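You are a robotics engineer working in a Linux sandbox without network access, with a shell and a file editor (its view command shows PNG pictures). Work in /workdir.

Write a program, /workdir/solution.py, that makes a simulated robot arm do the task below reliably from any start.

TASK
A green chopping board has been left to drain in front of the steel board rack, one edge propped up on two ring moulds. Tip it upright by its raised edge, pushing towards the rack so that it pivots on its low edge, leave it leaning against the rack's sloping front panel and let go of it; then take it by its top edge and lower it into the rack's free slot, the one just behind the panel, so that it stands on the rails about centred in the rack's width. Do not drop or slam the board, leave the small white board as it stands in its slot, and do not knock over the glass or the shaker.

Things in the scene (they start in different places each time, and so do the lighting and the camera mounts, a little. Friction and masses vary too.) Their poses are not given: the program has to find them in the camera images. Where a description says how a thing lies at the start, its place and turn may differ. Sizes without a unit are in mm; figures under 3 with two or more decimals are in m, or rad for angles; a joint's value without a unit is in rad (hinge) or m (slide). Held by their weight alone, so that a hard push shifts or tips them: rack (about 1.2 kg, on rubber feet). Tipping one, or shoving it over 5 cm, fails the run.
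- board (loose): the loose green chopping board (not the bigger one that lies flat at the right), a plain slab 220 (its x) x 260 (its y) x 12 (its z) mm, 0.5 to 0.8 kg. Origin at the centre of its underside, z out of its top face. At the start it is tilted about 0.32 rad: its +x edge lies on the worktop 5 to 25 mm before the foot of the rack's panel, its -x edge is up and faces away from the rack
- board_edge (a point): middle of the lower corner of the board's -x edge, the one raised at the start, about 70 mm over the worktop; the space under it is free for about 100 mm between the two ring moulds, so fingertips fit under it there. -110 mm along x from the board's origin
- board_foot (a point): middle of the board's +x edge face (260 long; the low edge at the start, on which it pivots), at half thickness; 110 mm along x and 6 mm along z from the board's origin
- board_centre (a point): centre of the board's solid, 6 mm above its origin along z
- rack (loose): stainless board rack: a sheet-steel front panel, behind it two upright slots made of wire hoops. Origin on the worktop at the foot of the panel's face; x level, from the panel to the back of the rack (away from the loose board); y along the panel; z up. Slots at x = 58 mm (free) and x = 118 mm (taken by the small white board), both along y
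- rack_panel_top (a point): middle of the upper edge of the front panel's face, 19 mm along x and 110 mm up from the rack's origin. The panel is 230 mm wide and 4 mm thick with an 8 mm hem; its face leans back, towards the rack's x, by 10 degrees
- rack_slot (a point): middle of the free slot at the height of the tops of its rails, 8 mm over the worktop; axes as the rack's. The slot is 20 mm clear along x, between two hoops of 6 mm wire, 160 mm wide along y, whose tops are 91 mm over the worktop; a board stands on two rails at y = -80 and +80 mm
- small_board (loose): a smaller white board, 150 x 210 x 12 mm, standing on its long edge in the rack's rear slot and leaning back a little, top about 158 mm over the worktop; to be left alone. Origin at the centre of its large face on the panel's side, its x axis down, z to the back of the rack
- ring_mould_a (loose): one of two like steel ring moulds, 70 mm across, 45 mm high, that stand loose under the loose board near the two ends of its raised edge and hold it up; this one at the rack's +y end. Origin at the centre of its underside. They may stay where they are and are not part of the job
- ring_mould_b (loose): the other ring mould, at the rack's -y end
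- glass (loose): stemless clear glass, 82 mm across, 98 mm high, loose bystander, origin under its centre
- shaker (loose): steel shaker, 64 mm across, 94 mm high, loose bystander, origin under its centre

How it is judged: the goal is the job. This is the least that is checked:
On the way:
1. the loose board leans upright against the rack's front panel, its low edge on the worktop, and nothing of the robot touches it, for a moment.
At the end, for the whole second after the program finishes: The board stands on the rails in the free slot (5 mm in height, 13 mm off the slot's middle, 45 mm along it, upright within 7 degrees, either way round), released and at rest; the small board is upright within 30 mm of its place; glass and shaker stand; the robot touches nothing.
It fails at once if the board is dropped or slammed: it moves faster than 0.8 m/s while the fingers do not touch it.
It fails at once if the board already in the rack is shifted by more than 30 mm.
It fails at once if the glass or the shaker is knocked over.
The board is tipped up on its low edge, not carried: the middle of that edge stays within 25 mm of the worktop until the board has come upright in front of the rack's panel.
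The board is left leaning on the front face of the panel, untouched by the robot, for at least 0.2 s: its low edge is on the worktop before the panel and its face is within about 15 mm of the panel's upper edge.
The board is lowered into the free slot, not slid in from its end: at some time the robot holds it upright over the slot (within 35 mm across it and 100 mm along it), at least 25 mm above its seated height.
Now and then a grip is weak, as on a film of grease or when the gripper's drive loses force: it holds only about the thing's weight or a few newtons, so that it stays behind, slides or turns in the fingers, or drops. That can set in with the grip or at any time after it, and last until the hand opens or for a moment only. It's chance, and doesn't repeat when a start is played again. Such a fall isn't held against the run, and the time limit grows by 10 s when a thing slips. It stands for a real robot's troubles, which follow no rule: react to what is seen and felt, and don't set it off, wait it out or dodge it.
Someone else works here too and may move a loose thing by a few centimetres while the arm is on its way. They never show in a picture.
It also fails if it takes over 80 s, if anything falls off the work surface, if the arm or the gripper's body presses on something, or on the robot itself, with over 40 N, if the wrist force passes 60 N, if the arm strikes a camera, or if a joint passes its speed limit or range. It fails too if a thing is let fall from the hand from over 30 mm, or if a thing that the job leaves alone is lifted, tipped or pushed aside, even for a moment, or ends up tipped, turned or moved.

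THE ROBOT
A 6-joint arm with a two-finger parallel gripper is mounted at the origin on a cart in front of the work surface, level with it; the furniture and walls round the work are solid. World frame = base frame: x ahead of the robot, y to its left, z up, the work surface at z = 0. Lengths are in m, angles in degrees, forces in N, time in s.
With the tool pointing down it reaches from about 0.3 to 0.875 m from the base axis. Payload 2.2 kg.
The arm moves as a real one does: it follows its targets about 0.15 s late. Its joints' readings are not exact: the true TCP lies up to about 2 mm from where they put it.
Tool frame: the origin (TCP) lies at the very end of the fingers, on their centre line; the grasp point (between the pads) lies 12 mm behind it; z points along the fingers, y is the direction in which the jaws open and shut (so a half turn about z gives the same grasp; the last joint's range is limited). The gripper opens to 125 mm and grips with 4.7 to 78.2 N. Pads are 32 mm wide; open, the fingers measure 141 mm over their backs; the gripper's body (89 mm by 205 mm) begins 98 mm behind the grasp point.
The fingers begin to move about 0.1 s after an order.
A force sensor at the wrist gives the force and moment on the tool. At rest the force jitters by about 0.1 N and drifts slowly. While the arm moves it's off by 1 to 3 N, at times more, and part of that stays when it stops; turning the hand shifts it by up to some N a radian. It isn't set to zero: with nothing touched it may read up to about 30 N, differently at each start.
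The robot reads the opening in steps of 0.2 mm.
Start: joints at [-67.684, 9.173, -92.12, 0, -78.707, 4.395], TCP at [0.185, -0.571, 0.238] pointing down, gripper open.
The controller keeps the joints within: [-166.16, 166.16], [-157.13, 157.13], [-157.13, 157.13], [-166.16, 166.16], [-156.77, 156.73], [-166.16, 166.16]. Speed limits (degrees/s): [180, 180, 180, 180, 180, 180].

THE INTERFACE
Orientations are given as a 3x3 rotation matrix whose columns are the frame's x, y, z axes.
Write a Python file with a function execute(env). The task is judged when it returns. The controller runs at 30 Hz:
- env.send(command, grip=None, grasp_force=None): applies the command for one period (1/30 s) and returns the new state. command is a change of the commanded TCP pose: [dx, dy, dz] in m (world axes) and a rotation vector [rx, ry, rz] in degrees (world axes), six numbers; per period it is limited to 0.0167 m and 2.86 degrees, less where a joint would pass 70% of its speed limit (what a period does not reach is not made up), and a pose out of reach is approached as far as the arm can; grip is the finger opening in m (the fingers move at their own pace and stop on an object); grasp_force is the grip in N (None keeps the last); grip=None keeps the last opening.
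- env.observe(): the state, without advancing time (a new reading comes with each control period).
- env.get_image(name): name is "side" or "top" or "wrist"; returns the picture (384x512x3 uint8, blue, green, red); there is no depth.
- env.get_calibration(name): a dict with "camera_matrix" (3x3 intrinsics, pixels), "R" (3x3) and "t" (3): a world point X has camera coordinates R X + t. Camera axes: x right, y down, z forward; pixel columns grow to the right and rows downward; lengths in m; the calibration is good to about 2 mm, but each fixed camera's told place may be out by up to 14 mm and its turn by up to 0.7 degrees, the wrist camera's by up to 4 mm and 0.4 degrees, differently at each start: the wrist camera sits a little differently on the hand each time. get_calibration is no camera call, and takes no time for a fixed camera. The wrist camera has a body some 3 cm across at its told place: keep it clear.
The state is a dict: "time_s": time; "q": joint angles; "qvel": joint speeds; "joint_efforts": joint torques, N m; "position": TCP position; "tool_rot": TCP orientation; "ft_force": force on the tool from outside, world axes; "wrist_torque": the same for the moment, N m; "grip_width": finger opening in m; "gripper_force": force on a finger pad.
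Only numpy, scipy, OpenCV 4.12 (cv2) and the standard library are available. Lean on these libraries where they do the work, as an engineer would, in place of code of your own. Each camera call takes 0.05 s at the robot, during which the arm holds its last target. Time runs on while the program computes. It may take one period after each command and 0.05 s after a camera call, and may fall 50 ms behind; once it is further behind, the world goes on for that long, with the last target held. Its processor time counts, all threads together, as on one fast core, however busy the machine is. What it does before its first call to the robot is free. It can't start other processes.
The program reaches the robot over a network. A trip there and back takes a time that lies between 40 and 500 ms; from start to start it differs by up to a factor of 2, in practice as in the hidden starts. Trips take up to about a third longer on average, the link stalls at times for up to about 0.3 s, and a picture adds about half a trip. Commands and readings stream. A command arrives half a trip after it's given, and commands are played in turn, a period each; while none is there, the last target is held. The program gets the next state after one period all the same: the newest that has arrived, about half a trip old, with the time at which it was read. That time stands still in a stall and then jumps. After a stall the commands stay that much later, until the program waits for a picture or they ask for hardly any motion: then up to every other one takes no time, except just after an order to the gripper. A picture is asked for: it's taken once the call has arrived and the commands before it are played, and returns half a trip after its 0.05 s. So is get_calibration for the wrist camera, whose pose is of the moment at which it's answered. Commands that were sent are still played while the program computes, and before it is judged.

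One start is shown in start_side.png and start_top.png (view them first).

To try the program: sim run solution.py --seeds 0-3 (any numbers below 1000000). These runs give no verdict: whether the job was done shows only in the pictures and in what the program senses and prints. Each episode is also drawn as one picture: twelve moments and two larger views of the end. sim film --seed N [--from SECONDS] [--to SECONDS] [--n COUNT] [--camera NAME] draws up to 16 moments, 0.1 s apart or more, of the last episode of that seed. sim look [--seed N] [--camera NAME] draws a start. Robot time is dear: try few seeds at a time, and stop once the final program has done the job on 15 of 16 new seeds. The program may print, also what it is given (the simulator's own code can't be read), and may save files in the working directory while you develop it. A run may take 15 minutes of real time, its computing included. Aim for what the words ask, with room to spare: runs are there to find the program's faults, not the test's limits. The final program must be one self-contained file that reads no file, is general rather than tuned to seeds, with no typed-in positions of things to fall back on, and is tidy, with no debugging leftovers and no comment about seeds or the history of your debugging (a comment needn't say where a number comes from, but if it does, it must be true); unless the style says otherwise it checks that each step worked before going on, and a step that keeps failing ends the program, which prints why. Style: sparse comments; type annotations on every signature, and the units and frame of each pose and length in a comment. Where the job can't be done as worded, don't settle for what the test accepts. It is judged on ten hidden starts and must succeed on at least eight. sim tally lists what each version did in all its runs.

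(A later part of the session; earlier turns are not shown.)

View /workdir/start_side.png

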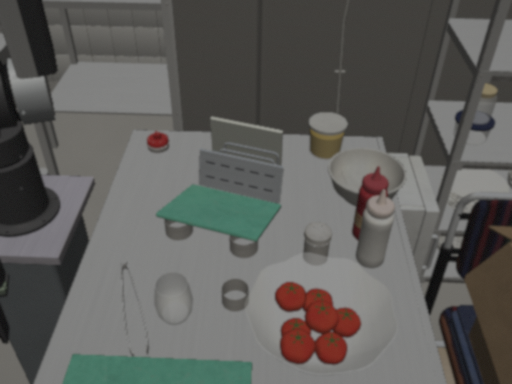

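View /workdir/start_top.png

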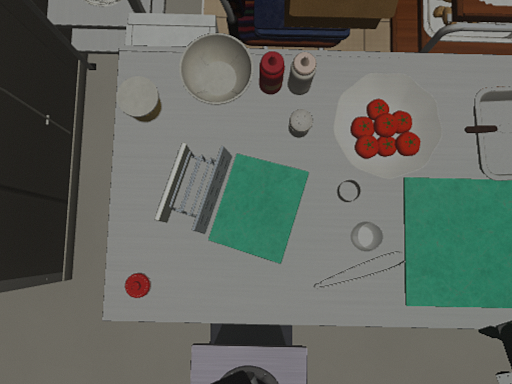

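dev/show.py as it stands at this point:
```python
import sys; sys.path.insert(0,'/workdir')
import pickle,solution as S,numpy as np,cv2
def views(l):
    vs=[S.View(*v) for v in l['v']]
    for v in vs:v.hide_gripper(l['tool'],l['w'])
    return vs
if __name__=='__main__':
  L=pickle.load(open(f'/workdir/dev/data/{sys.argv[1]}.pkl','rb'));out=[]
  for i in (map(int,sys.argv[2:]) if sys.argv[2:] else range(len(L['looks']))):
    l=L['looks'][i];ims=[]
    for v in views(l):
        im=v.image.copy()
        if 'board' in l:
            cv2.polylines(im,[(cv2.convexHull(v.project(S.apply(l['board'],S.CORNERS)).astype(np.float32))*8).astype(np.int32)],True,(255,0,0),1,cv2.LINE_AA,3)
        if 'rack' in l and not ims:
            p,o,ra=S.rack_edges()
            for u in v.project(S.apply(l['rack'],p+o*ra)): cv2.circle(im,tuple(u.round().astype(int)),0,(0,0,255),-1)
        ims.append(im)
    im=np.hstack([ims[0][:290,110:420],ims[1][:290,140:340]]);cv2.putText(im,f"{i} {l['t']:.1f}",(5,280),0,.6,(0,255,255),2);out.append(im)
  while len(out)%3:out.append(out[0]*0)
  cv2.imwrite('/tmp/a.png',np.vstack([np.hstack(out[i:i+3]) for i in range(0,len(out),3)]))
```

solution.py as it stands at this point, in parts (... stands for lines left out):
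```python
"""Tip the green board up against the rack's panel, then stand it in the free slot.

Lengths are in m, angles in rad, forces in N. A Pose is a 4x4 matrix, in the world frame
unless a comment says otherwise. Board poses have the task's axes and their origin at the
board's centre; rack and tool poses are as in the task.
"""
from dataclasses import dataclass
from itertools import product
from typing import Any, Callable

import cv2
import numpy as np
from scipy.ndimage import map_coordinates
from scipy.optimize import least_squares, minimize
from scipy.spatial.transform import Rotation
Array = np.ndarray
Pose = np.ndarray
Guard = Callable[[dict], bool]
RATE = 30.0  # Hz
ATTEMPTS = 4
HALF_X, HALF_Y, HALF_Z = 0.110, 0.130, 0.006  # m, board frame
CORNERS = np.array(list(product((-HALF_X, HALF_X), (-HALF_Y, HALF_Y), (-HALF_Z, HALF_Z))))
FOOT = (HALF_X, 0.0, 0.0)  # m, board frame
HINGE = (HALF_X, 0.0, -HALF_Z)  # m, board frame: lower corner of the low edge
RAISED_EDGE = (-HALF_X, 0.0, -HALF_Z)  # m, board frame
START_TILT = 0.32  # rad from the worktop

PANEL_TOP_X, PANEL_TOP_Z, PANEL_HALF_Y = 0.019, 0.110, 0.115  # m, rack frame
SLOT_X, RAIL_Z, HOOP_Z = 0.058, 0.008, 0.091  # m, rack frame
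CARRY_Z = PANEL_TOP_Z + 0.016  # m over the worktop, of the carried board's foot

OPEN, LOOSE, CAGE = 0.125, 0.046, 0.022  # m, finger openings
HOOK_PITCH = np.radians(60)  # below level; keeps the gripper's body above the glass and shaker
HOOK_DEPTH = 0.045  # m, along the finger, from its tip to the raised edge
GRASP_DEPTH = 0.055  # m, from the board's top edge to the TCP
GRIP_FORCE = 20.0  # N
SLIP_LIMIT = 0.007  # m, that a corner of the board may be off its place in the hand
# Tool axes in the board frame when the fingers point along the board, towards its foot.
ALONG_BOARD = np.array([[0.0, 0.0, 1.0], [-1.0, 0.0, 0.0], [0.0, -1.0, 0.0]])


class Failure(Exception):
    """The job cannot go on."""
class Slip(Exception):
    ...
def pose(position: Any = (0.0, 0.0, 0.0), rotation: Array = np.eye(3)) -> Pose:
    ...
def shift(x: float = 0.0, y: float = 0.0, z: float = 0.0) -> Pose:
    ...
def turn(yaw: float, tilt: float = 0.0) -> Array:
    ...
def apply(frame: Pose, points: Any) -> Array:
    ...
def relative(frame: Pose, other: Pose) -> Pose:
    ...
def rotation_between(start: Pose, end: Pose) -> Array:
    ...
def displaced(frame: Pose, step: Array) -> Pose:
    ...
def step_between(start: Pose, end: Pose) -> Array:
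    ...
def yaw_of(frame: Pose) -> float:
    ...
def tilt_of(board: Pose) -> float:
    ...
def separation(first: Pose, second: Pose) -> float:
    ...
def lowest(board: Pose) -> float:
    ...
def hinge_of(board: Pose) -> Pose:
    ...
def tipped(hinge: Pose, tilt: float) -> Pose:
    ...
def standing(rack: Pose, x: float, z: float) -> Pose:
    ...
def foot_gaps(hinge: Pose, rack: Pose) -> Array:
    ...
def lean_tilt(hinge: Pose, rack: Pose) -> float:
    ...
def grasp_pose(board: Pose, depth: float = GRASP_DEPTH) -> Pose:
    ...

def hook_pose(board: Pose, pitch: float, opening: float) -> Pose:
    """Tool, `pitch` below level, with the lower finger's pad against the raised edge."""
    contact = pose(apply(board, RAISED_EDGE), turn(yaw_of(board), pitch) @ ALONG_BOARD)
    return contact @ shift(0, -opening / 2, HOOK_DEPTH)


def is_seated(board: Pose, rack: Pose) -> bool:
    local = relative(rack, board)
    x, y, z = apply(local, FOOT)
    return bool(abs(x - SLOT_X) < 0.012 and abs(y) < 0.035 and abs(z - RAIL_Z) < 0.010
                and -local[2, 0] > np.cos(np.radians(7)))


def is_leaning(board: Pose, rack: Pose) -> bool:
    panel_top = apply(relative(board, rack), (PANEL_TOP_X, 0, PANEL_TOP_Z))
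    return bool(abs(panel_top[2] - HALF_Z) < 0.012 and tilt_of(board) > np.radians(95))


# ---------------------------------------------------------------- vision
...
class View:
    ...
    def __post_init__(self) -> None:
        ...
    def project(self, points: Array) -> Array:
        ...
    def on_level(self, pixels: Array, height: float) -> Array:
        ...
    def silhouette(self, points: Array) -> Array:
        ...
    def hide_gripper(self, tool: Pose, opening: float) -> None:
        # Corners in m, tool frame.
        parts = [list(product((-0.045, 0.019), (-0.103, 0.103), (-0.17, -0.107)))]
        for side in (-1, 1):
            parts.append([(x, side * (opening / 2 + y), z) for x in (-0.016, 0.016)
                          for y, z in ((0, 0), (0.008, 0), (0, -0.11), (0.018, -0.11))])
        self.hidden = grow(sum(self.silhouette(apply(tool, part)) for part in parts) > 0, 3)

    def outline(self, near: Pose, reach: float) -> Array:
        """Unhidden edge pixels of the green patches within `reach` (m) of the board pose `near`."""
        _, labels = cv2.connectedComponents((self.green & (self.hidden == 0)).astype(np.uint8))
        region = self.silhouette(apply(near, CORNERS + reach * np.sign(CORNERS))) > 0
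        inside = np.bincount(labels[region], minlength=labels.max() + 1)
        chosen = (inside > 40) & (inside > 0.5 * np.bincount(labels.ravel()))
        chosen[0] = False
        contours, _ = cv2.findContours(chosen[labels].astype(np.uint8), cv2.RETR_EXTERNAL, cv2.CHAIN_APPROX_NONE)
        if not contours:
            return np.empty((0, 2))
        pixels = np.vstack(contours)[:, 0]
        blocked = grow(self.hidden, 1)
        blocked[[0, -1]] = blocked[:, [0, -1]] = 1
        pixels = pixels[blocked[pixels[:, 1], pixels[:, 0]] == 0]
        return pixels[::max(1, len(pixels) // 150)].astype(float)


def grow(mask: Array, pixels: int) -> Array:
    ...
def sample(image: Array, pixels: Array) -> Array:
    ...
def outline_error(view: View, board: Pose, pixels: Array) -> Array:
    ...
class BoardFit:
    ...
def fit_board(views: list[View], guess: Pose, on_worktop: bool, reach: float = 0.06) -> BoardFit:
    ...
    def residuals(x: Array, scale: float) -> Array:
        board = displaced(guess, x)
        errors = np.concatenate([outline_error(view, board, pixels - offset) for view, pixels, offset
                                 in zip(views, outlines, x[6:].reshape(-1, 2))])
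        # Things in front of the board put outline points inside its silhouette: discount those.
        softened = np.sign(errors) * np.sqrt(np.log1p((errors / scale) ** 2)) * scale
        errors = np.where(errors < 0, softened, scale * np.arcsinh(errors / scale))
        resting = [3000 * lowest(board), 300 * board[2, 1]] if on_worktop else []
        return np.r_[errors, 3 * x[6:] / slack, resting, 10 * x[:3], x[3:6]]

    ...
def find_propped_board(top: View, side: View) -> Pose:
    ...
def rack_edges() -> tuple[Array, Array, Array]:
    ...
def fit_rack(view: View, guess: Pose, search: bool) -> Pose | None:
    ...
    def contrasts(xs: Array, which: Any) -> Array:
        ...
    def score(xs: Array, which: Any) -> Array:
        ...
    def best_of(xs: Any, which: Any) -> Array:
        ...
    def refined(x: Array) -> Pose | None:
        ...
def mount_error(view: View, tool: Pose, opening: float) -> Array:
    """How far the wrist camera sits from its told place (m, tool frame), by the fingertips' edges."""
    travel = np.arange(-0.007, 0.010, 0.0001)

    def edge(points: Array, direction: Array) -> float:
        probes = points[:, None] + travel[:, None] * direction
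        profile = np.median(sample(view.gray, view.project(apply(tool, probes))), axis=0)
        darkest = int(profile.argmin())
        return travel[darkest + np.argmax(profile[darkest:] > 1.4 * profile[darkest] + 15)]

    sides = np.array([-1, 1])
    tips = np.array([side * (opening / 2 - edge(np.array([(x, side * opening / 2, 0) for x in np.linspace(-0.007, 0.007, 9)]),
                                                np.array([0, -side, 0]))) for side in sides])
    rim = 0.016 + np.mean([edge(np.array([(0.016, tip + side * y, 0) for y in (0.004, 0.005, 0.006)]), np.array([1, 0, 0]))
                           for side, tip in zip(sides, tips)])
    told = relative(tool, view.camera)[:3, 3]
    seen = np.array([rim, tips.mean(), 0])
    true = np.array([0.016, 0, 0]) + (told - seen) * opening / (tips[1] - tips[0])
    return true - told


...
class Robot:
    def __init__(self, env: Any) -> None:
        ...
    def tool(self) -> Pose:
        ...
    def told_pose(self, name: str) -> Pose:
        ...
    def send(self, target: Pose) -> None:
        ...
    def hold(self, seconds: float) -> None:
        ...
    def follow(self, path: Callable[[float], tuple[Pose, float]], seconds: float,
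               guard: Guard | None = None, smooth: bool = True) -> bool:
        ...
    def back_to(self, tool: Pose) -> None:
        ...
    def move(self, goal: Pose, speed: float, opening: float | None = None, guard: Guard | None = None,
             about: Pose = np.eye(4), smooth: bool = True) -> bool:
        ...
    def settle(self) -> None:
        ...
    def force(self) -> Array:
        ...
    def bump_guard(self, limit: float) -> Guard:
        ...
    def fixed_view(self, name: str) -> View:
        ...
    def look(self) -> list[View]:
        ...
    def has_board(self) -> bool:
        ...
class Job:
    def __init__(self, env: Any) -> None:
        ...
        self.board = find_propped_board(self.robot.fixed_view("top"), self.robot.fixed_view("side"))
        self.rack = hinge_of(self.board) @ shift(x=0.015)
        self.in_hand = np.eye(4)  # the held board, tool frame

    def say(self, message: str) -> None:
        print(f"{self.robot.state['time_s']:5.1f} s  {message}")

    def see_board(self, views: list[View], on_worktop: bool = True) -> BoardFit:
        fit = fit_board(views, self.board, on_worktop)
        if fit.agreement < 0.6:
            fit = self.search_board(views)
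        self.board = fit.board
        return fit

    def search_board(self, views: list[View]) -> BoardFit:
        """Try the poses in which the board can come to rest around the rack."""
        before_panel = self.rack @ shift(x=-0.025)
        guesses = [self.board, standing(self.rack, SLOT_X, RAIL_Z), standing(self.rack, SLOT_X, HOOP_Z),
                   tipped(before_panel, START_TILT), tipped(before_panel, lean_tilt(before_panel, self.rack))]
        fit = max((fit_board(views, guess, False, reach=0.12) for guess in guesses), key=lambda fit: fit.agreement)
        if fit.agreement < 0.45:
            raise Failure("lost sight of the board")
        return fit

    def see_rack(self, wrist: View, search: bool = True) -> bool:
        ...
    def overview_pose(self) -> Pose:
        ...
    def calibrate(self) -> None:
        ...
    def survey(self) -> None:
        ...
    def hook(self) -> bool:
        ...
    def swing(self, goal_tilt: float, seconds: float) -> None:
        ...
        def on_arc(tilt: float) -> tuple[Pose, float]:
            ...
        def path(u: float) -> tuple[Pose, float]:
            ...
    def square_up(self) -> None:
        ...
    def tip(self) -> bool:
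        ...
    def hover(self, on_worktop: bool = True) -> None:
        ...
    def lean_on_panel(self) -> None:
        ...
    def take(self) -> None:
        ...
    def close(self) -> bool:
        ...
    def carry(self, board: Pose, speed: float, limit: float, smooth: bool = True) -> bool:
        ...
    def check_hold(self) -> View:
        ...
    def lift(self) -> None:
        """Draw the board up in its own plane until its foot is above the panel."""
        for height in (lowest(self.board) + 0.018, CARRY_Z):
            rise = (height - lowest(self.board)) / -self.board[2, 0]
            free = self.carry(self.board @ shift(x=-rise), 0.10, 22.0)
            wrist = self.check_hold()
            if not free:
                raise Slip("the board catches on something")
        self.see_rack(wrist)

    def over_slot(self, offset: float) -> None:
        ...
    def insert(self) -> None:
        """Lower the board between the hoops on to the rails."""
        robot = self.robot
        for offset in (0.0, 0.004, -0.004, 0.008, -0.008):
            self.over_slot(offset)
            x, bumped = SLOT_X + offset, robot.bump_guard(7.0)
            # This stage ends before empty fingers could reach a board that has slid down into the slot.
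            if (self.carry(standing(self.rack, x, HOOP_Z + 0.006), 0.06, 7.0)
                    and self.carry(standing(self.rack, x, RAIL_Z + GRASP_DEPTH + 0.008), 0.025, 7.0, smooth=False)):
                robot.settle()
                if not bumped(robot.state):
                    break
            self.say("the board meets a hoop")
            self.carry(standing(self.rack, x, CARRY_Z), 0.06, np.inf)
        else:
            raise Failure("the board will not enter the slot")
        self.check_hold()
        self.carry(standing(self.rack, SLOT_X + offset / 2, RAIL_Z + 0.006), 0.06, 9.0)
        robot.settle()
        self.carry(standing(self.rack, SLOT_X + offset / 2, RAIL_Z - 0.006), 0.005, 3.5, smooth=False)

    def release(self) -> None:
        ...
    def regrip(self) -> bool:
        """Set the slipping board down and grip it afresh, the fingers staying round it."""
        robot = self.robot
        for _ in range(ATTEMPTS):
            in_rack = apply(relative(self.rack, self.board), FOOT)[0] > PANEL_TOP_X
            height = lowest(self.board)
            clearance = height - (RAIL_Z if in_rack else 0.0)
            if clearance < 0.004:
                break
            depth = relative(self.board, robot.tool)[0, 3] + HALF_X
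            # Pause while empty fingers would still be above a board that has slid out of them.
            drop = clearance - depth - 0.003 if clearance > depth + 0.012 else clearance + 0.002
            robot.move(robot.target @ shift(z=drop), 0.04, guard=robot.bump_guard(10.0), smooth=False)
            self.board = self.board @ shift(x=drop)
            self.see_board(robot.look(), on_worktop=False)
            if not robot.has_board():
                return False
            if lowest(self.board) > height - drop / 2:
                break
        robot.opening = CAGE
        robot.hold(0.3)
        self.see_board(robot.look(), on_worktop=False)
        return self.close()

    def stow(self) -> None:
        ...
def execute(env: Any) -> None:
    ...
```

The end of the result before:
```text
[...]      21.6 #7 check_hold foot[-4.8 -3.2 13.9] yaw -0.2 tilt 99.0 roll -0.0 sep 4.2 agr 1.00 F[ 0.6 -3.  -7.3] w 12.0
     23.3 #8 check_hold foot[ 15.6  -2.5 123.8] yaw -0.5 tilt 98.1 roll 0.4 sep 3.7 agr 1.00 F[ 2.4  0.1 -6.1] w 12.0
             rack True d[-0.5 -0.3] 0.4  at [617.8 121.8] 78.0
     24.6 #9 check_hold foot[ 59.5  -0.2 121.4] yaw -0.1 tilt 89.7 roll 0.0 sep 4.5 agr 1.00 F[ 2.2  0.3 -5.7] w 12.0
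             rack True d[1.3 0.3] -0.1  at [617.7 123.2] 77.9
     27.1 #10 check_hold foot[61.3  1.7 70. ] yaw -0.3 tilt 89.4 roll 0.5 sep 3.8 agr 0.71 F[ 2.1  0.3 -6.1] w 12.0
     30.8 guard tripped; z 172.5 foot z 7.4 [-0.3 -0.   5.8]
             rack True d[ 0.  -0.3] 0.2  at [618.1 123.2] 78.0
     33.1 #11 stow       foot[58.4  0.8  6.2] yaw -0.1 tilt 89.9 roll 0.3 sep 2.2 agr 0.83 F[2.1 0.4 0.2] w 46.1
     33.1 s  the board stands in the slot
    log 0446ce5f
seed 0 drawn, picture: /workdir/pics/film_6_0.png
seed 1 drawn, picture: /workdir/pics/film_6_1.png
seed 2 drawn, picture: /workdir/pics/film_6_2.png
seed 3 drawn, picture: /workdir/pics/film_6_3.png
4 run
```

```bash
cd /workdir; python3 dev/show.py 044e445c 9 10 13; python3 - <<'E'
import sys; sys.path.insert(0,'dev')
from show import *
np.set_printoptions(precision=1,suppress=True,linewidth=200)
a=cv2.imread('/tmp/a.png'); rows=[]
for n in '04cf460e 03cfd07f 044e445c 04063bd3 0446ce5f'.split():
    L=pickle.load(open(f'dev/data/{n}.pkl','rb')); l=L['looks'][0]; v=views(l)[0]
    print(n,S.relative(l['tool'],v.camera)[:3,3]*1e3,v.intrinsics[0,0],v.intrinsics[:2,2])
    for s in(-1,1):
        tr=np.arange(-.004,.0041,.0005); print(S.sample(v.gray,v.project(S.apply(l['tool'],np.array([[0,s*(.0625-t),0] for t in tr])))).round())
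    rows.append(np.hstack([v.image[185:255,140:190],v.image[185:255,330:380]]))
L=pickle.load(open(f'dev/data/044e445c.pkl','rb'));z=[]
for i in (9,10,13):
    l=L['looks'][i];v=views(l)[1];im=cv2.resize(v.image,None,fx=3,fy=3,interpolation=cv2.INTER_CUBIC)
    for p in v.outline(l['guess'],.06):cv2.circle(im,tuple((p*3+1).astype(int)),1,(0,0,255),-1)
    cv2.polylines(im,[(cv2.convexHull(v.project(S.apply(l['board'],S.CORNERS)).astype(np.float32))*3+1).round().astype(np.int32)],True,(255,0,0),1)
    z.append(im[:510,540:1050])
r=cv2.resize(np.hstack(rows),(1530,214))
cv2.imwrite('/tmp/a.png',np.vstack([a,np.hstack(z),r]))
E
```

View /tmp/a.png

```text
04cf460e [  70.1   -5.3 -206.4] 320.88317831130826 [253.5 187.8]
[ 50.  50.  49.  51.  46.  53.  79. 132. 186. 215. 219. 216. 216. 216. 216. 215. 215.]
[ 54.  53.  54.  56.  55.  51.  48.  51.  67. 100. 148. 170. 175. 174. 173. 171. 169.]
03cfd07f [  70.1   -5.3 -206.4] 320.88317831130826 [253.5 187.8]
[ 21.  22.  22.  14.  18.  42.  84. 136. 158. 167. 167. 167. 167. 167. 166. 167. 167.]
[ 16.  21.  18.  28.  53.  91. 115. 126. 129. 126. 125. 125. 126. 126. 128. 128. 128.]
044e445c [  70.1   -5.3 -206.4] 320.88317831130826 [253.5 187.8]
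[140. 164. 169. 167. 165. 164. 163. 163. 162. 163. 165. 166. 165. 164. 163. 163. 164.]
[ 61.  61.  59.  59.  61.  64.  63.  62.  61.  62.  61.  70.  92. 127. 147. 156. 159.]
04063bd3 [  70.1   -5.3 -206.4] 320.88317831130826 [253.5 187.8]
[ 32.  32.  27.  32.  26.  26.  37.  78. 125. 152. 158. 155. 155. 154. 153. 154. 155.]
[ 24.  29.  25.  22.  37.  79. 138. 174. 194. 200. 197. 197. 199. 200. 197. 197. 197.]
0446ce5f [  70.1   -5.3 -206.4] 320.88317831130826 [253.5 187.8]
[ 23.  23.  32.  60. 116. 166. 201. 207. 206. 204. 204. 206. 204. 203. 203. 202. 204.]
[ 24.  31.  25.  24.  29.  43.  88. 125. 150. 154. 156. 154. 152. 152. 152. 152. 152.]
```

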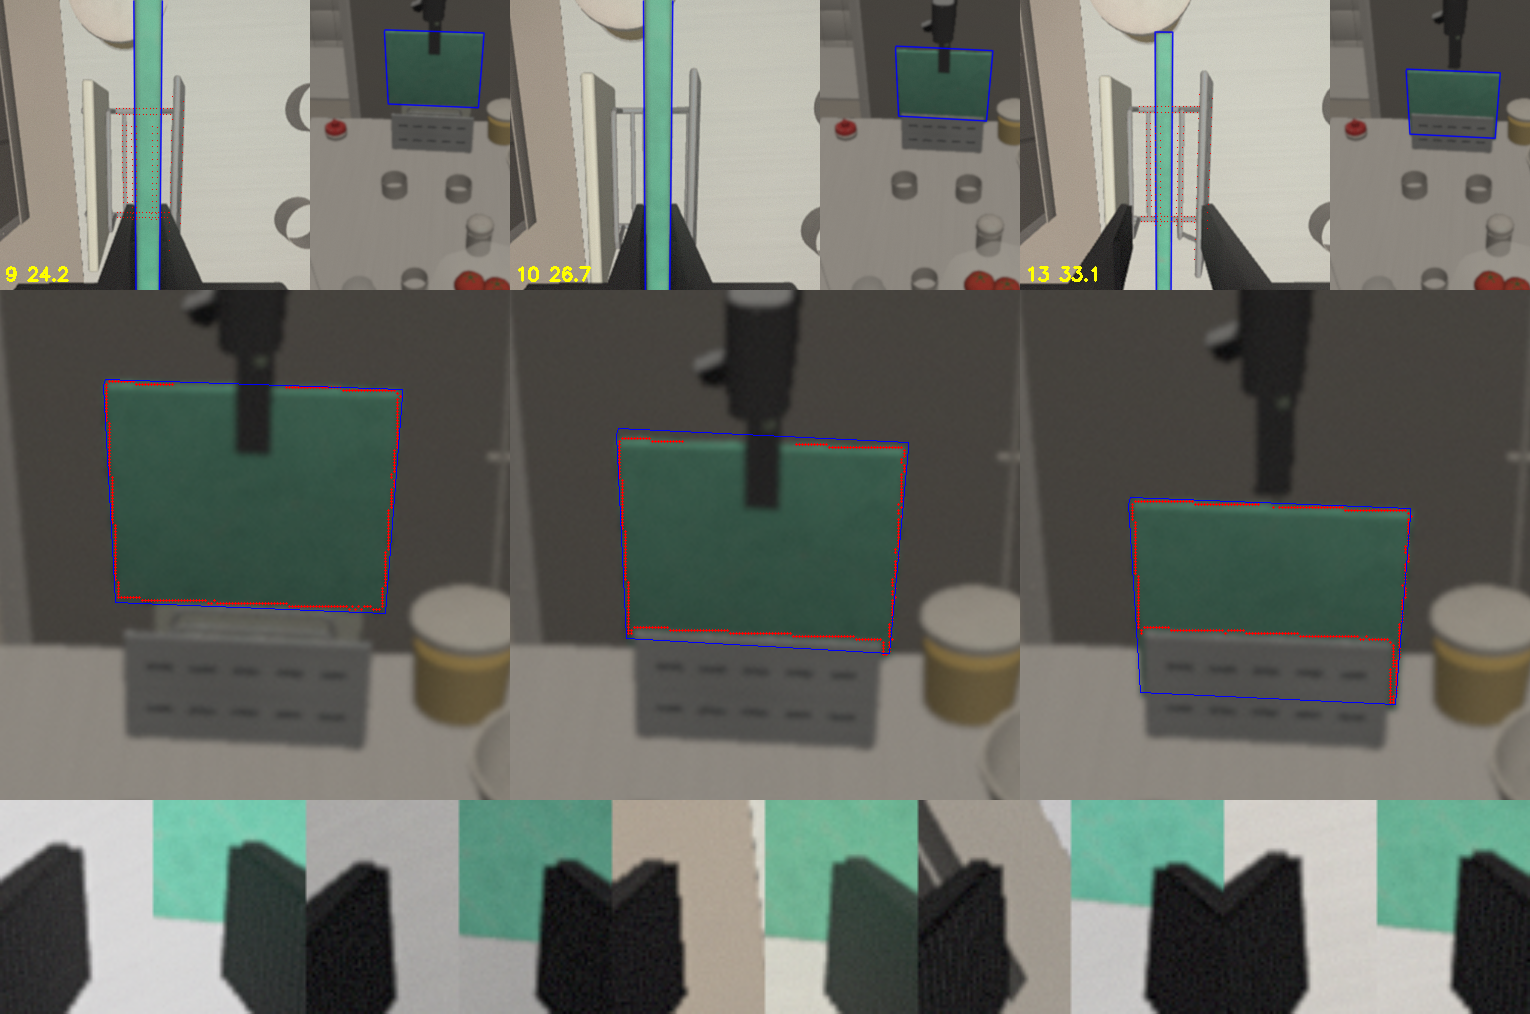

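```bash
cd /workdir; python3 - <<'E'
s=open('solution.py').read()
def rep(a,b,new):
    global s
    i=s.index(a); j=s.index(b,i); s=s[:i]+new+s[j:]
def sub(a,b):
    global s
    assert a in s,a
    s=s.replace(a,b)
sub("from dataclasses","from copy import copy\nfrom dataclasses")
sub("SLOT_X, RAIL_Z,","PANEL = np.array([(x, y, z) for x, z in ((0, 0), (PANEL_TOP_X, PANEL_TOP_Z), (PANEL_TOP_X + 0.007, PANEL_TOP_Z))\n                  for y in (-PANEL_HALF_Y, PANEL_HALF_Y)])  # m, rack frame\nSLOT_X, RAIL_Z,")
sub("SLIP_LIMIT = 0.007","SLIP_LIMIT = 0.008")
sub("    def outline(self","""    def behind(self, points: Array) -> "View":
        \"\"\"This view with all hidden that the hull of `points` (m, world) covers.\"\"\"
        view = copy(self)
        view.hidden = self.hidden | grow(self.silhouette(points), 2)
        return view

    def outline(self""")
rep("        darkest = int(","    sides = np.array([-1, 1])","""        dark = np.median(profile[:10])
        rise = int(np.argmax(profile > 1.4 * dark + 15))
        return travel[np.argmax(profile > (dark + profile[rise:rise + 20].max()) / 2)]

""")
sub("travel = np.arange(-0.007, 0.010, 0.0001)","travel = np.arange(-0.0075, 0.010, 0.0001)")
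sub("""    def see_board(self, views: list[View], on_worktop: bool = True) -> BoardFit:
        fit = fit_board(views, self.board, on_worktop)
""","""    def fit_from(self, views: list[View], guess: Pose, on_worktop: bool, reach: float) -> BoardFit:
        wrist, side = views
        if is_in_rack(guess, self.rack):
            side = side.behind(apply(self.rack, PANEL))
        return fit_board([wrist, side], guess, on_worktop, reach)

    def see_board(self, views: list[View], on_worktop: bool = True) -> BoardFit:
        fit = self.fit_from(views, self.board, on_worktop, 0.06)
""")
sub("fit_board(views, guess, False, reach=0.12)","self.fit_from(views, guess, False, 0.12)")
sub("def is_seated","""def is_in_rack(board: Pose, rack: Pose) -> bool:
    return bool(apply(relative(rack, board), FOOT)[0] > PANEL_TOP_X)


def is_seated""")
sub("            in_rack = apply(relative(self.rack, self.board), FOOT)[0] > PANEL_TOP_X\n","")
sub("RAIL_Z if in_rack else","RAIL_Z if is_in_rack(self.board, self.rack) else")
sub("""        for height in (lowest(self.board) + 0.018, CARRY_Z):
            rise = (height - lowest(self.board)) / -self.board[2, 0]
            free = self.carry(self.board @ shift(x=-rise), 0.10, 22.0)
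""","""        off_panel = 0.0 if is_in_rack(self.board, self.rack) else 0.004
        for height, away in ((lowest(self.board) + 0.018, off_panel), (CARRY_Z, 0.0)):
            rise = (height - lowest(self.board)) / -self.board[2, 0]
            free = self.carry(self.board @ shift(-rise, 0, -away), 0.10, 22.0)
""")
sub("RAIL_Z + 0.006), 0.06","RAIL_Z + 0.007), 0.06")
open('solution.py','w').write(s)
E
cat > dev/t3.py <<'E'
import sys; sys.path.insert(0,'dev')
from show import *
np.set_printoptions(precision=1,suppress=True,linewidth=200)
old={'04cf460e':[-.5,.6,1],'03cfd07f':[2.4,-.2,5.9],'044e445c':[2.1,3.6,4.5],'04063bd3':[2.9,-.3,4.2],'0446ce5f':[.6,.7,6.4]}
for n,o in old.items():
    L=pickle.load(open(f'dev/data/{n}.pkl','rb')); l=L['looks'][0]; vs=views(l)
    M=S.relative(l['tool'],vs[0].camera); M[:3,3]=[.0701,-.0053,-.2064]; vs[0].camera=l['tool']@M
    e=S.mount_error(vs[0],l['tool'],l['w']); M[:3,3]+=e; vs[0].camera=l['tool']@M; print(n,e*1e3)
    K=vs[1].intrinsics.copy(); K[:2,2]+=S.fit_board(vs,l['guess'],True).offsets[1]
    J=S.Job.__new__(S.Job); J.rack=l['rack']
    for i,l in enumerate(L['looks'][:14]):
        if n=='04cf460e' and 9<=i<=12: continue
        vs=views(l); vs[0].camera=l['tool']@M; vs[1].intrinsics=K; vs[1].slack=1
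        f=J.fit_from(vs,l['guess'],False,.06); b=S.relative(J.rack,f.board)
        r=''
        if 'rack' in l:
            for se in(True,False):
                q=S.fit_rack(vs[0],l['rguess'],se)
                r+=' None' if q is None else f" {S.relative(J.rack,q)[:2,3]*1e3} {np.degrees(S.yaw_of(S.relative(J.rack,q))):.1f}"
        print(' ',i,S.apply(b,S.FOOT)*1e3,'low %.1f tilt %.1f agr %.2f'%(S.lowest(b)*1e3,np.degrees(S.tilt_of(b)),f.agreement),'inhand',S.relative(l['tool'],f.board)[:3,3]*1e3 if l['w']<.013 else '',f.offsets[1],r)
E
python3 dev/t3.py
```

```text
04cf460e [-0.6  0.5 -0.3]
  0 [-12.8  -7.    5.8] low -1.0 tilt 17.8 agr 1.00 inhand  [ 0.  -0.1]  [0.2 0.3] -0.0 [0.2 0.3] -0.0
  1 [-10.   -5.1   2.9] low -3.1 tilt 17.9 agr 1.00 inhand  [-0.3 -0.1] 
  2 [-10.7  -5.6   3.6] low -2.8 tilt 17.9 agr 1.00 inhand  [-0.2 -0.1] 
  3 [-7.8 -5.3  0.7] low -3.6 tilt 45.4 agr 1.00 inhand  [-0.   0.1] 
  4 [-8.9 -5.6 -1.5] low -2.7 tilt 85.5 agr 1.00 inhand  [ 0.4 -0.4]  [-0.5 -0.6] 0.3 [-0.5 -0.6] 0.3
  5 [-6.9 -5.4 -0.1] low -1.7 tilt 99.5 agr 1.00 inhand  [0.1 0.1]  [0.5 0.9] -0.4 [0.5 0.9] -0.4
  6 [-6.8 -5.2 -0.9] low -2.8 tilt 99.4 agr 1.00 inhand  [ 0.1 -0.1] 
  7 [-6.  -6.1 17.7] low 16.4 tilt 99.4 agr 1.00 inhand [ 0.   0.5 55.8] [0.2 0. ] 
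  8 [ 12.7  -6.6 126.1] low 124.4 tilt 99.1 agr 1.00 inhand [ 0.7  0.1 56. ] [ 0.2 -0.2]  [-0.1  0.5] -0.1 [-0.1  0.5] -0.1
  13 [59.8  1.5 13.2] low 12.4 tilt 89.6 agr 1.00 inhand [-0.5 -1.  56.1] [ 0.2 -0.3] 
03cfd07f [ 2.5 -0.3  3.9]
  0 [-12.5  18.6   3.3] low -2.6 tilt 18.6 agr 1.00 inhand  [-0.  -0.4]  [ 0.1 -0.2] 0.1 [ 0.1 -0.2] 0.1
  1 [-12.2  20.5   4.4] low -1.8 tilt 18.4 agr 1.00 inhand  [ 0. -0.] 
  2 [-12.5  20.4   4.6] low -1.4 tilt 18.4 agr 1.00 inhand  [ 0.1 -0. ] 
  3 [-8.4 20.5  2.4] low -2.4 tilt 45.1 agr 1.00 inhand  [0. 0.] 
  4 [-7.6 19.8 -1.8] low -3.5 tilt 85.2 agr 1.00 inhand  [ 0.5 -0.5]  [-0.5  0.2] 0.3 [-0.5  0.2] 0.3
  5 [-7.2 20.  -1. ] low -2.9 tilt 99.7 agr 1.00 inhand  [ 0.5 -0.2]  [-0.4 -0.3] 0.1 [-0.4 -0.3] 0.1
  6 [-8.5 19.4 -0.5] low -2.7 tilt 100.0 agr 1.00 inhand  [ 0.5 -0.3] 
  7 [-4.1 19.2 16.5] low 14.8 tilt 98.9 agr 1.00 inhand [ 0.7 -0.5 56.9] [0.3 0. ] 
  8 [ 14.6  18.  125.2] low 123.2 tilt 98.8 agr 1.00 inhand [ 2.1 -0.7 56.9] [ 0.2 -0.1]  [ 0.1 -1.3] 0.8 [ 0.1 -1.3] 0.8
  9 [ 57.3   0.6 122.4] low 121.7 tilt 90.3 agr 1.00 inhand [-0.3  0.5 58.4] [ 0.4 -0.5]  [ 0.7 -1.2] 0.8 [ 0.7 -1.2] 0.8
  10 [60.1  0.7 69. ] low 68.5 tilt 89.8 agr 1.00 inhand [-0.3 -0.4 57. ] [ 0.4 -0.2] 
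  11 [60.   2.2  6.1] low 4.4 tilt 89.8 agr 0.97 inhand  [ 0.4 -0.3]  [0.6 0.3] -0.2 [ 0.9 -0.2] 0.3
044e445c [2.  3.4 3.6]
  0 [-13.2  -3.4   4.6] low -1.5 tilt 18.1 agr 1.00 inhand  [-0.  -0.2]  [0.3 0.3] -0.1 [0.3 0.3] -0.1
  1 [-9.5 -2.2  1.3] low -4.7 tilt 18.1 agr 1.00 inhand  [ 0.1 -0.2] 
  2 [-10.   -2.4   2.5] low -3.6 tilt 18.0 agr 1.00 inhand  [ 0.  -0.1] 
  3 [-6.  -2.2 -1.6] low -6.4 tilt 44.9 agr 1.00 inhand  [ 0.2 -0.8] 
  4 [-8.  -3.  -1.4] low -3.1 tilt 85.2 agr 1.00 inhand  [ 0.1 -0.6]  [-0.1 -0.3] 0.5 [-0.1 -0.3] 0.5
  5 [-6.8 -1.4 -0.6] low -2.7 tilt 99.8 agr 1.00 inhand  [ 0.6 -0.2]  [0.5 0.6] -0.4 [0.6 0.6] -0.6
  6 [-6.8 -3.4 -1. ] low -3.2 tilt 99.8 agr 1.00 inhand  [-0.  -0.4] 
  7 [-6.5 -3.7 17.6] low 15.5 tilt 99.8 agr 1.00 inhand [ 0.1  1.  56.1] [-0.  -0.3] 
  8 [ 12.2  -5.2 126.3] low 124.3 tilt 99.6 agr 1.00 inhand [ 0.9  0.7 56.1] [-0.  -0.2]  [0.2 0.2] 0.2 [0.2 0.2] 0.2
  9 [ 58.   -0.  124.5] low 123.7 tilt 90.0 agr 1.00 inhand [ 0.5  0.1 56.1] [-0.  -0.2]  [1.1 0.6] -0.1 [1.1 0.6] -0.1
  10 [54.4  0.2 70.1] low 69.5 tilt 91.3 agr 1.00 inhand [ 0.2  2.6 55.8] [ 0.  -0.2] 
  11 [49.3  0.7  7.4] low 6.1 tilt 92.6 agr 1.00 inhand [-0.6  5.2 55.4] [ 0.  -0.2] 
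  12 [48.8  0.6  7.5] low 6.3 tilt 92.7 agr 1.00 inhand  [ 0.  -0.2] 
  13 [61.4  2.3  7.4] low 6.8 tilt 89.9 agr 1.00 inhand  [ 0.6 -0.1]  [1.  1.2] -0.4 [1.  1.2] -0.4
04063bd3 [ 3.  -0.3  2.1]
  0 [-12.3   6.2   5.6] low -3.9 tilt 18.2 agr 1.00 inhand  [ 0.  -0.4]  [-0.  -0.1] 0.0 [-0.  -0.1] -0.0
  1 [-11.1   7.1   4.1] low -3.4 tilt 18.6 agr 1.00 inhand  [-0.3 -0.5] 
  2 [-10.5   6.6   4.2] low -3.1 tilt 18.6 agr 1.00 inhand  [-0.4 -0.5] 
  3 [-5.9  6.4  0.1] low -4.3 tilt 45.1 agr 1.00 inhand  [ 0.2 -0.8] 
  4 [-7.   8.7 -1.5] low -3.1 tilt 85.6 agr 1.00 inhand  [ 0.3 -0.5]  [ 0.5 -2.2] 0.7 [ 0.4 -2.2] 0.7
  5 [-6.5  5.4  1.7] low -0.5 tilt 100.0 agr 1.00 inhand  [-0.8  0.1]  [ 0.5 -0.6] 0.1 [ 0.5 -0.9] 0.3
  6 [-6.1  9.3 -2.1] low -4.5 tilt 99.9 agr 1.00 inhand  [ 0.2 -0.5] 
  7 [-5.2  8.9 15.1] low 12.4 tilt 99.8 agr 1.00 inhand [ 0.4  0.3 58.2] [ 0.3 -0.4] 
  8 [ 13.5   9.2 124.8] low 122.2 tilt 99.8 agr 1.00 inhand [ 0.1  0.3 57.1] [ 0.1 -0.5]  [ 0.1 -1.4] 0.6 [ 0.1 -1.4] 0.6
  9 [ 56.   -1.  123.3] low 121.9 tilt 90.7 agr 1.00 inhand [-0.6  0.8 57.3] [ 0.1 -0.4]  [ 1.4 -0.5] 0.5 [ 1.4 -0.5] 0.5
  10 [61.6  1.8 69.5] low 69.2 tilt 89.7 agr 1.00 inhand [-1.4 -1.1 56.5] [ 0.1 -0.5] 
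  11 [48.4 -5.1  8.3] low 6.7 tilt 93.0 agr 0.99 inhand  [-0.8 -0. ]  [ 1.2 -0.8] 0.6 [ 1.2 -0.8] 0.6
0446ce5f [0.1 0.6 4.5]
  0 [-13.   -4.5   3.2] low -4.2 tilt 18.7 agr 1.00 inhand  [ 0.1 -0.5]  [0.1 0.8] -0.1 [0.1 0.8] -0.1
  1 [-12.1  -2.9   5. ] low -2.0 tilt 18.6 agr 1.00 inhand  [0.1 0.1] 
  2 [-12.1  -3.4   4.8] low -2.4 tilt 18.6 agr 1.00 inhand  [0.2 0.1] 
  3 [-8.  -2.8  2.8] low -1.7 tilt 45.1 agr 1.00 inhand  [-0.1 -0.1] 
  4 [-7.9 -3.2 -1.9] low -2.7 tilt 85.5 agr 1.00 inhand  [ 0.3 -0.6]  [-0.3  0.1] 0.3 [-0.3  0.1] 0.3
  5 [-6.  -3.8 -1.1] low -2.2 tilt 99.3 agr 1.00 inhand  [ 0.  -0.1]  [0.6 0.6] -0.4 [0.5 0.6] -0.5
  6 [-5.4 -3.7 -1.8] low -3.0 tilt 99.2 agr 1.00 inhand  [ 0.2 -0.2] 
  7 [-4.6 -2.8 14.9] low 13.9 tilt 99.0 agr 1.00 inhand [-0.2  0.5 57.5] [ 0.2 -0.4] 
  8 [ 15.8  -2.5 124.4] low 122.8 tilt 98.1 agr 1.00 inhand [ 0.  -0.8 57.2] [ 0.1 -0.2]  [-0.   0.5] 0.0 [-0.   0.5] 0.0
  9 [ 59.3  -0.1 122.4] low 122.3 tilt 89.7 agr 1.00 inhand [ 0.1 -0.6 58.2] [ 0.1 -0.4]  [1.2 0.8] -0.2 [1.1 0.5] 0.1
  10 [61.4  0.6 68.8] low 68.5 tilt 89.5 agr 1.00 inhand [-0.2 -0.9 57. ] [ 0.1 -0.3] 
  11 [59.5  0.5  6.2] low 5.8 tilt 89.9 agr 1.00 inhand  [-0.1 -0.1]  [1.2 0.7] 0.0 [1.2 0.7] 0.0
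```

```bash
cd /workdir; python3 - <<'E'
s=open('solution.py').read()
def rep(a,b,new):
    global s
    i=s.index(a); j=s.index(b,i); s=s[:i]+new+s[j:]
rep("def is_seated","def is_leaning",'''def is_seated(board: Pose, rack: Pose) -> bool:
    """Judged by the centre, just above the hoops, since the panel hides the foot."""
    local = relative(rack, board)
    off_centre = np.abs(local[:3, 3] - (SLOT_X, 0, RAIL_Z + HALF_X))
    return bool(np.all(off_centre < (0.013, 0.035, 0.008)) and -local[2, 0] > np.cos(np.radians(7)))


''')
s=s.replace("10 * x[:3], x[3:6]]","10 * x[:3], 8 * x[3:6]]")
open('solution.py','w').write(s)
E
sim run dev/wrap.py --seeds 5-10 > /tmp/o.txt; grep -v "rack True\|#[0-9]* \(hook\|calibrate\)" /tmp/o.txt
```

```text
seed 5: ran (35.16 s, 0.43 s of it while the program computed)
  peaks (forces smoothed over 0.04 s; joint_speed as a share of its limit): {'wrist_N': 8.87, 'joint_speed': 0.35}
  printed:
    mount [-2.6 -0.5  1.5] side [-2.7 -3. ]
     11.6 #3 tip        foot[-9.7 -5.8  3.5] yaw -1.8 tilt 45.6 roll 0.0 sep 2.0 agr 0.79 F[ -1.4 -13.8  -5.1] w 75.1
     14.2 #4 tip        foot[-10.3  -6.2   0.5] yaw -1.2 tilt 85.9 roll -0.1 sep 3.6 agr 1.00 F[ -0.4 -10.8  -1.5] w 22.1
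     17.7 #5 hover      foot[-9.3 -7.5  1.5] yaw -1.0 tilt 100.2 roll -0.2 sep 2.1 agr 1.00 F[ 0.4 -9.5 -1.9] w 46.1
     17.7 s  the board leans on the panel
     20.0 #6 take       foot[-10.4  -6.8   1. ] yaw -0.3 tilt 100.4 roll -0.1 sep 1.4 agr 1.00 F[ 0.4 -9.5 -1.7] w 46.1
     22.1 #7 check_hold foot[-12.6  -6.9  17.4] yaw -0.4 tilt 99.9 roll -0.4 sep 3.0 agr 1.00 F[ 0.5 -9.6 -9.4] w 12.0
     23.8 #8 check_hold foot[  6.   -6.9 125.4] yaw -0.4 tilt 99.9 roll -0.2 sep 2.0 agr 1.00 F[ 0.1 -9.7 -9.3] w 12.0
     25.1 #9 check_hold foot[ 57.2  -0.2 125.1] yaw -0.2 tilt 90.4 roll -0.3 sep 1.7 agr 1.00 F[  0.3 -10.4  -9.1] w 12.0
     27.8 #10 check_hold foot[59.1  0.3 70.6] yaw -0.2 tilt 89.9 roll 0.0 sep 1.1 agr 1.00 F[ -0.  -10.5  -8.8] w 12.0
     31.4 guard tripped; z 173.1 foot z 8.1 [ -2.9 -10.5   3.6]
     33.7 #11 stow       foot[57.7 -0.9  9.7] yaw -0.4 tilt 90.2 roll -0.1 sep 2.5 agr 1.00 F[ -0.1 -10.4  -1.9] w 46.1
     33.7 s  the board stands in the slot
    log 049b82da
seed 6: ran (35.82 s, 0.4 s of it while the program computed)
  peaks (forces smoothed over 0.04 s; joint_speed as a share of its limit): {'wrist_N': 9.2, 'joint_speed': 0.35}
  printed:
    mount [ 0.6 -0.5  6.1] side [ 4.5 -3.8]
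     11.7 #3 tip        foot[-10.1   6.4   4.2] yaw -0.7 tilt 45.4 roll -0.1 sep 2.8 agr 1.00 F[-7.4  8.5  0.1] w 75.1
     14.4 #4 tip        foot[-8.7  4.8  0.5] yaw -0.7 tilt 85.2 roll -0.0 sep 1.6 agr 1.00 F[-7.8  9.2  1.3] w 22.1
     18.1 #5 hover      foot[-7.5  6.5  1.1] yaw -0.7 tilt 100.2 roll -0.0 sep 2.3 agr 1.00 F[-7.6  8.9  0.7] w 46.1
     18.1 s  the board leans on the panel
     20.6 #6 take       foot[-8.9  5.4  1.3] yaw -0.7 tilt 100.3 roll -0.1 sep 0.8 agr 1.00 F[-7.9  9.3  1. ] w 46.1
     22.7 #7 check_hold foot[-10.6   5.2  17.4] yaw -0.7 tilt 99.7 roll -0.3 sep 3.1 agr 1.00 F[-8.   9.4 -7.5] w 12.0
     24.4 #8 check_hold foot[  7.9   6.1 125.2] yaw -0.6 tilt 99.8 roll -0.2 sep 2.7 agr 1.00 F[-7.8  8.9 -7.2] w 12.0
     25.8 #9 check_hold foot[ 56.5   0.6 123. ] yaw 0.1 tilt 90.6 roll -0.1 sep 3.4 agr 1.00 F[-7.5  9.6 -6.8] w 12.0
     28.4 #10 check_hold foot[58.2  0.9 68.6] yaw 0.0 tilt 90.2 roll 0.2 sep 2.9 agr 1.00 F[-7.8  9.6 -6.7] w 12.0
     32.0 guard tripped; z 173.8 foot z 8.7 [-12.    9.9   5.6]
     34.4 #11 stow       foot[58.1  1.8  8.7] yaw -0.2 tilt 90.0 roll -0.0 sep 0.9 agr 1.00 F[-7.6  9.5  0.9] w 46.1
     34.4 s  the board stands in the slot
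    log 0467cfde
seed 7: ran (34.62 s, 0.48 s of it while the program computed)
  peaks (forces smoothed over 0.04 s; joint_speed as a share of its limit): {'wrist_N': 7.99, 'joint_speed': 0.33}
  printed:
    mount [0.6 1.5 3.9] side [-3.1 -3.3]
     11.0 #3 tip        foot[-8.3 20.8  3.6] yaw 1.6 tilt 45.2 roll -0.0 sep 2.0 agr 0.82 F[-0.9 -7.7 -0.1] w 75.1
     13.8 #4 tip        foot[-7.9 18.9 -0. ] yaw 0.7 tilt 85.8 roll -0.0 sep 4.2 agr 1.00 F[ 0.  -6.2  0.8] w 22.1
     17.3 #5 hover      foot[-6.1 19.3  0.9] yaw 0.2 tilt 99.9 roll 0.0 sep 2.1 agr 1.00 F[ 0.6 -5.3  0.1] w 46.1
     17.3 s  the board leans on the panel
     19.6 #6 take       foot[-6.2 19.8  0.5] yaw -0.2 tilt 99.9 roll -0.0 sep 1.1 agr 1.00 F[-0.1 -5.3  0.2] w 46.1
     21.6 #7 check_hold foot[-7.3 19.  17.2] yaw -0.0 tilt 99.3 roll -0.4 sep 2.9 agr 1.00 F[ 0.3 -5.4 -6.2] w 12.0
     23.3 #8 check_hold foot[ 11.   19.2 124.6] yaw 0.0 tilt 99.2 roll -0.1 sep 2.9 agr 1.00 F[ 0.4 -5.6 -6.3] w 12.0
     24.7 #9 check_hold foot[ 57.4   0.8 123.4] yaw 0.2 tilt 90.5 roll -0.1 sep 3.2 agr 1.00 F[ 0.1 -5.8 -5.6] w 12.0
     27.2 #10 check_hold foot[63.1  1.4 68.9] yaw 0.2 tilt 89.0 roll 0.0 sep 5.2 agr 1.00 F[ 0.1 -5.8 -5.7] w 12.0
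     30.8 guard tripped; z 173.1 foot z 8.0 [-2.1 -5.9  6.8]
     33.2 #11 stow       foot[60.4 -0.4  6.8] yaw 0.6 tilt 89.5 roll 0.2 sep 2.7 agr 1.00 F[ 0.1 -5.8  0.6] w 46.1
     33.2 s  the board stands in the slot
    log 0424cf3e
seed 8: ran (34.34 s, 0.46 s of it while the program computed)
  peaks (forces smoothed over 0.04 s; joint_speed as a share of its limit): {'wrist_N': 7.83, 'joint_speed': 0.35}
  printed:
    mount [1.2 1.6 3.9] side [0.2 2.4]
     10.9 #3 tip        foot[-7.7 -2.6  3.4] yaw -0.7 tilt 45.5 roll -0.0 sep 3.6 agr 0.79 F[ 4.6 -0.9  1.7] w 75.1
     13.6 #4 tip        foot[-6.4 -3.1  0.4] yaw -0.5 tilt 85.5 roll 0.2 sep 2.4 agr 0.98 F[5.3 0.  5.9] w 22.1
     17.1 #5 hover      foot[-8.8 -3.3  1.2] yaw -0.8 tilt 100.8 roll 0.0 sep 4.4 agr 1.00 F[5.7 0.8 7. ] w 46.1
             rack False d[ 0. -0.] -0.0  at [556.7 137.3] 83.6
     17.1 s  the board leans on the panel
     19.4 #6 take       foot[-8.7 -3.9  0.7] yaw -0.8 tilt 100.9 roll -0.0 sep 1.1 agr 0.99 F[5.3 0.9 7.1] w 46.1
     21.5 #7 check_hold foot[-11.8  -4.5  17.4] yaw -0.9 tilt 100.8 roll -0.1 sep 3.9 agr 1.00 F[5.5 0.5 0.6] w 12.0
     23.1 #8 check_hold foot[  8.8  -3.8 126.9] yaw -1.2 tilt 100.9 roll 0.2 sep 3.5 agr 1.00 F[5.5 0.8 0.6] w 12.0
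     24.4 #9 check_hold foot[ 56.7  -0.1 124.3] yaw -0.0 tilt 90.6 roll 0.1 sep 3.0 agr 1.00 F[ 5.4  0.3 -0.3] w 12.0
     26.9 #10 check_hold foot[58.8  0.  68.7] yaw -0.1 tilt 90.1 roll 0.1 sep 2.4 agr 1.00 F[ 5.5  0.4 -0.3] w 12.0
     30.6 guard tripped; z 172.4 foot z 7.3 [ 3.5 -0.4 12.4]
     32.9 #11 stow       foot[59.9  1.3  7.8] yaw -0.1 tilt 89.9 roll 0.2 sep 2.3 agr 1.00 F[5.5 0.2 6.1] w 46.1
     32.9 s  the board stands in the slot
    log 043d9d33
seed 9: ran (34.29 s, 0.6 s of it while the program computed)
  peaks (forces smoothed over 0.04 s; joint_speed as a share of its limit): {'wrist_N': 6.87, 'joint_speed': 0.35}
  printed:
    mount [-0.1 -1.3  3.6] side [-4.9 -2.5]
     10.9 #3 tip        foot[-8.2 24.4  2.9] yaw 1.7 tilt 45.4 roll -0.0 sep 2.2 agr 0.78 F[-5.5 -1.  -6.4] w 75.1
     13.5 #4 tip        foot[-8.4 22.4 -0.3] yaw 1.0 tilt 85.8 roll -0.0 sep 4.1 agr 1.00 F[-5.  -0.2 -5.5] w 22.1
     17.1 #5 hover      foot[-6.6 22.5  0.8] yaw 0.4 tilt 99.8 roll -0.0 sep 1.9 agr 1.00 F[-4.9  0.  -6. ] w 46.1
     17.1 s  the board leans on the panel
     19.4 #6 take       foot[-8.  21.8  0.8] yaw 0.6 tilt 100.1 roll -0.0 sep 1.0 agr 1.00 F[-4.7  0.2 -5.8] w 46.1
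     21.4 #7 check_hold foot[-8.6 21.6 17. ] yaw 0.7 tilt 99.4 roll -0.1 sep 2.5 agr 1.00 F[ -5.    0.3 -11.8] w 12.0
     23.0 #8 check_hold foot[  9.4  22.8 123.7] yaw 0.7 tilt 99.3 roll 0.2 sep 3.1 agr 1.00 F[ -5.1   0.2 -11.5] w 12.0
     24.4 #9 check_hold foot[ 58.5   0.9 122.7] yaw 0.1 tilt 90.1 roll -0.0 sep 3.3 agr 1.00 F[ -4.8  -0.  -11.2] w 12.0
     26.9 #10 check_hold foot[58.7  0.7 68.4] yaw 0.0 tilt 90.1 roll 0.1 sep 2.8 agr 1.00 F[ -4.9   0.3 -11. ] w 12.0
     30.5 guard tripped; z 172.9 foot z 7.9 [-7.4 -0.3  0.3]
     32.8 #11 stow       foot[56.4  0.3  6. ] yaw 0.2 tilt 90.4 roll 0.2 sep 3.6 agr 1.00 F[-4.8  0.  -5.7] w 46.1
     32.8 s  the board stands in the slot
    log 04720deb
seed 10: ran (43.58 s, 0.52 s of it while the program computed)
  peaks (forces smoothed over 0.04 s; joint_speed as a share of its limit): {'wrist_N': 8.09, 'joint_speed': 0.31}
  printed:
    mount [2.4 3.2 1. ] side [-2.1 -7.7]
     10.8 #3 tip        foot[-9.6 -7.7  4.1] yaw 1.5 tilt 45.1 roll -0.0 sep 1.8 agr 1.00 F[ 1.8 11.   4.9] w 75.1
     13.6 #4 tip        foot[-7.9 -9.2  0.8] yaw 0.8 tilt 85.4 roll 0.3 sep 3.8 agr 0.90 F[ 2.8 11.   7.3] w 22.1
     17.1 #5 hover      foot[ -5.8 -10.4   0.5] yaw 0.2 tilt 99.6 roll 0.0 sep 2.3 agr 1.00 F[ 2.6 10.6  7.6] w 46.1
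     17.1 s  the board leans on the panel
     19.4 #6 take       foot[-6.7 -9.9  0.1] yaw 0.7 tilt 99.6 roll 0.0 sep 0.7 agr 1.00 F[ 2.7 10.6  7.5] w 46.1
     21.4 #7 check_hold foot[ -6.  -10.   15.8] yaw 0.7 tilt 98.6 roll -0.0 sep 2.7 agr 1.00 F[ 2.5 10.4  1.9] w 12.0
     23.0 #8 check_hold foot[ 10.  -10.2 118. ] yaw 0.8 tilt 98.7 roll 0.0 sep 8.9 agr 1.00 F[ 2.7 10.7  2.2] w 12.0
     23.0 s  the board has moved in the fingers
     25.2 #9 regrip     foot[-0.3 -9.2 51. ] yaw 0.8 tilt 98.7 roll 0.0 sep 1.1 agr 1.00 F[ 2.4 10.7  1.8] w 12.0
     27.1 #10 regrip     foot[-5.6 -8.8  0.4] yaw 0.7 tilt 98.1 roll 0.1 sep 3.1 agr 1.00 F[ 2.1 10.   2.2] w 12.0
     27.9 #11 regrip     foot[-5.6 -8.8 -2.5] yaw 0.7 tilt 99.2 roll 0.1 sep 5.8 agr 1.00 F[ 2.9 10.7  7.2] w 22.1
     30.3 #12 check_hold foot[-5.2 -8.4 15.3] yaw 0.7 tilt 98.6 roll 0.1 sep 0.8 agr 1.00 F[ 2.2 10.   1.2] w 12.0
     32.0 #13 check_hold foot[ 13.7  -9.  126.5] yaw 0.8 tilt 98.1 roll 0.1 sep 1.6 agr 1.00 F[ 2.7 10.7  2.1] w 12.0
     33.2 #14 check_hold foot[ 57.8  -0.5 125.6] yaw -0.0 tilt 90.3 roll 0.0 sep 1.3 agr 1.00 F[ 2.5 10.8  1.8] w 12.0
     35.7 #15 check_hold foot[65.   1.7 71.8] yaw -0.0 tilt 88.5 roll 0.5 sep 6.7 agr 1.00 F[ 2.6 10.7  1.9] w 12.0
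     39.8 guard tripped; z 170.6 foot z 5.5 [ 0.9 10.5 13.3]
     42.1 #16 stow       foot[63.1  0.6  4.6] yaw 0.0 tilt 89.2 roll 0.5 sep 4.3 agr 1.00 F[ 2.7 10.7  7.1] w 46.1
     42.1 s  the board stands in the slot
    log 04081a60
seed 5 drawn, picture: /workdir/pics/film_12_5.png
seed 6 drawn, picture: /workdir/pics/film_12_6.png
seed 7 drawn, picture: /workdir/pics/film_12_7.png
seed 8 drawn, picture: /workdir/pics/film_12_8.png
seed 9 drawn, picture: /workdir/pics/film_12_9.png
seed 10 drawn, picture: /workdir/pics/film_12_10.png
6 run
```

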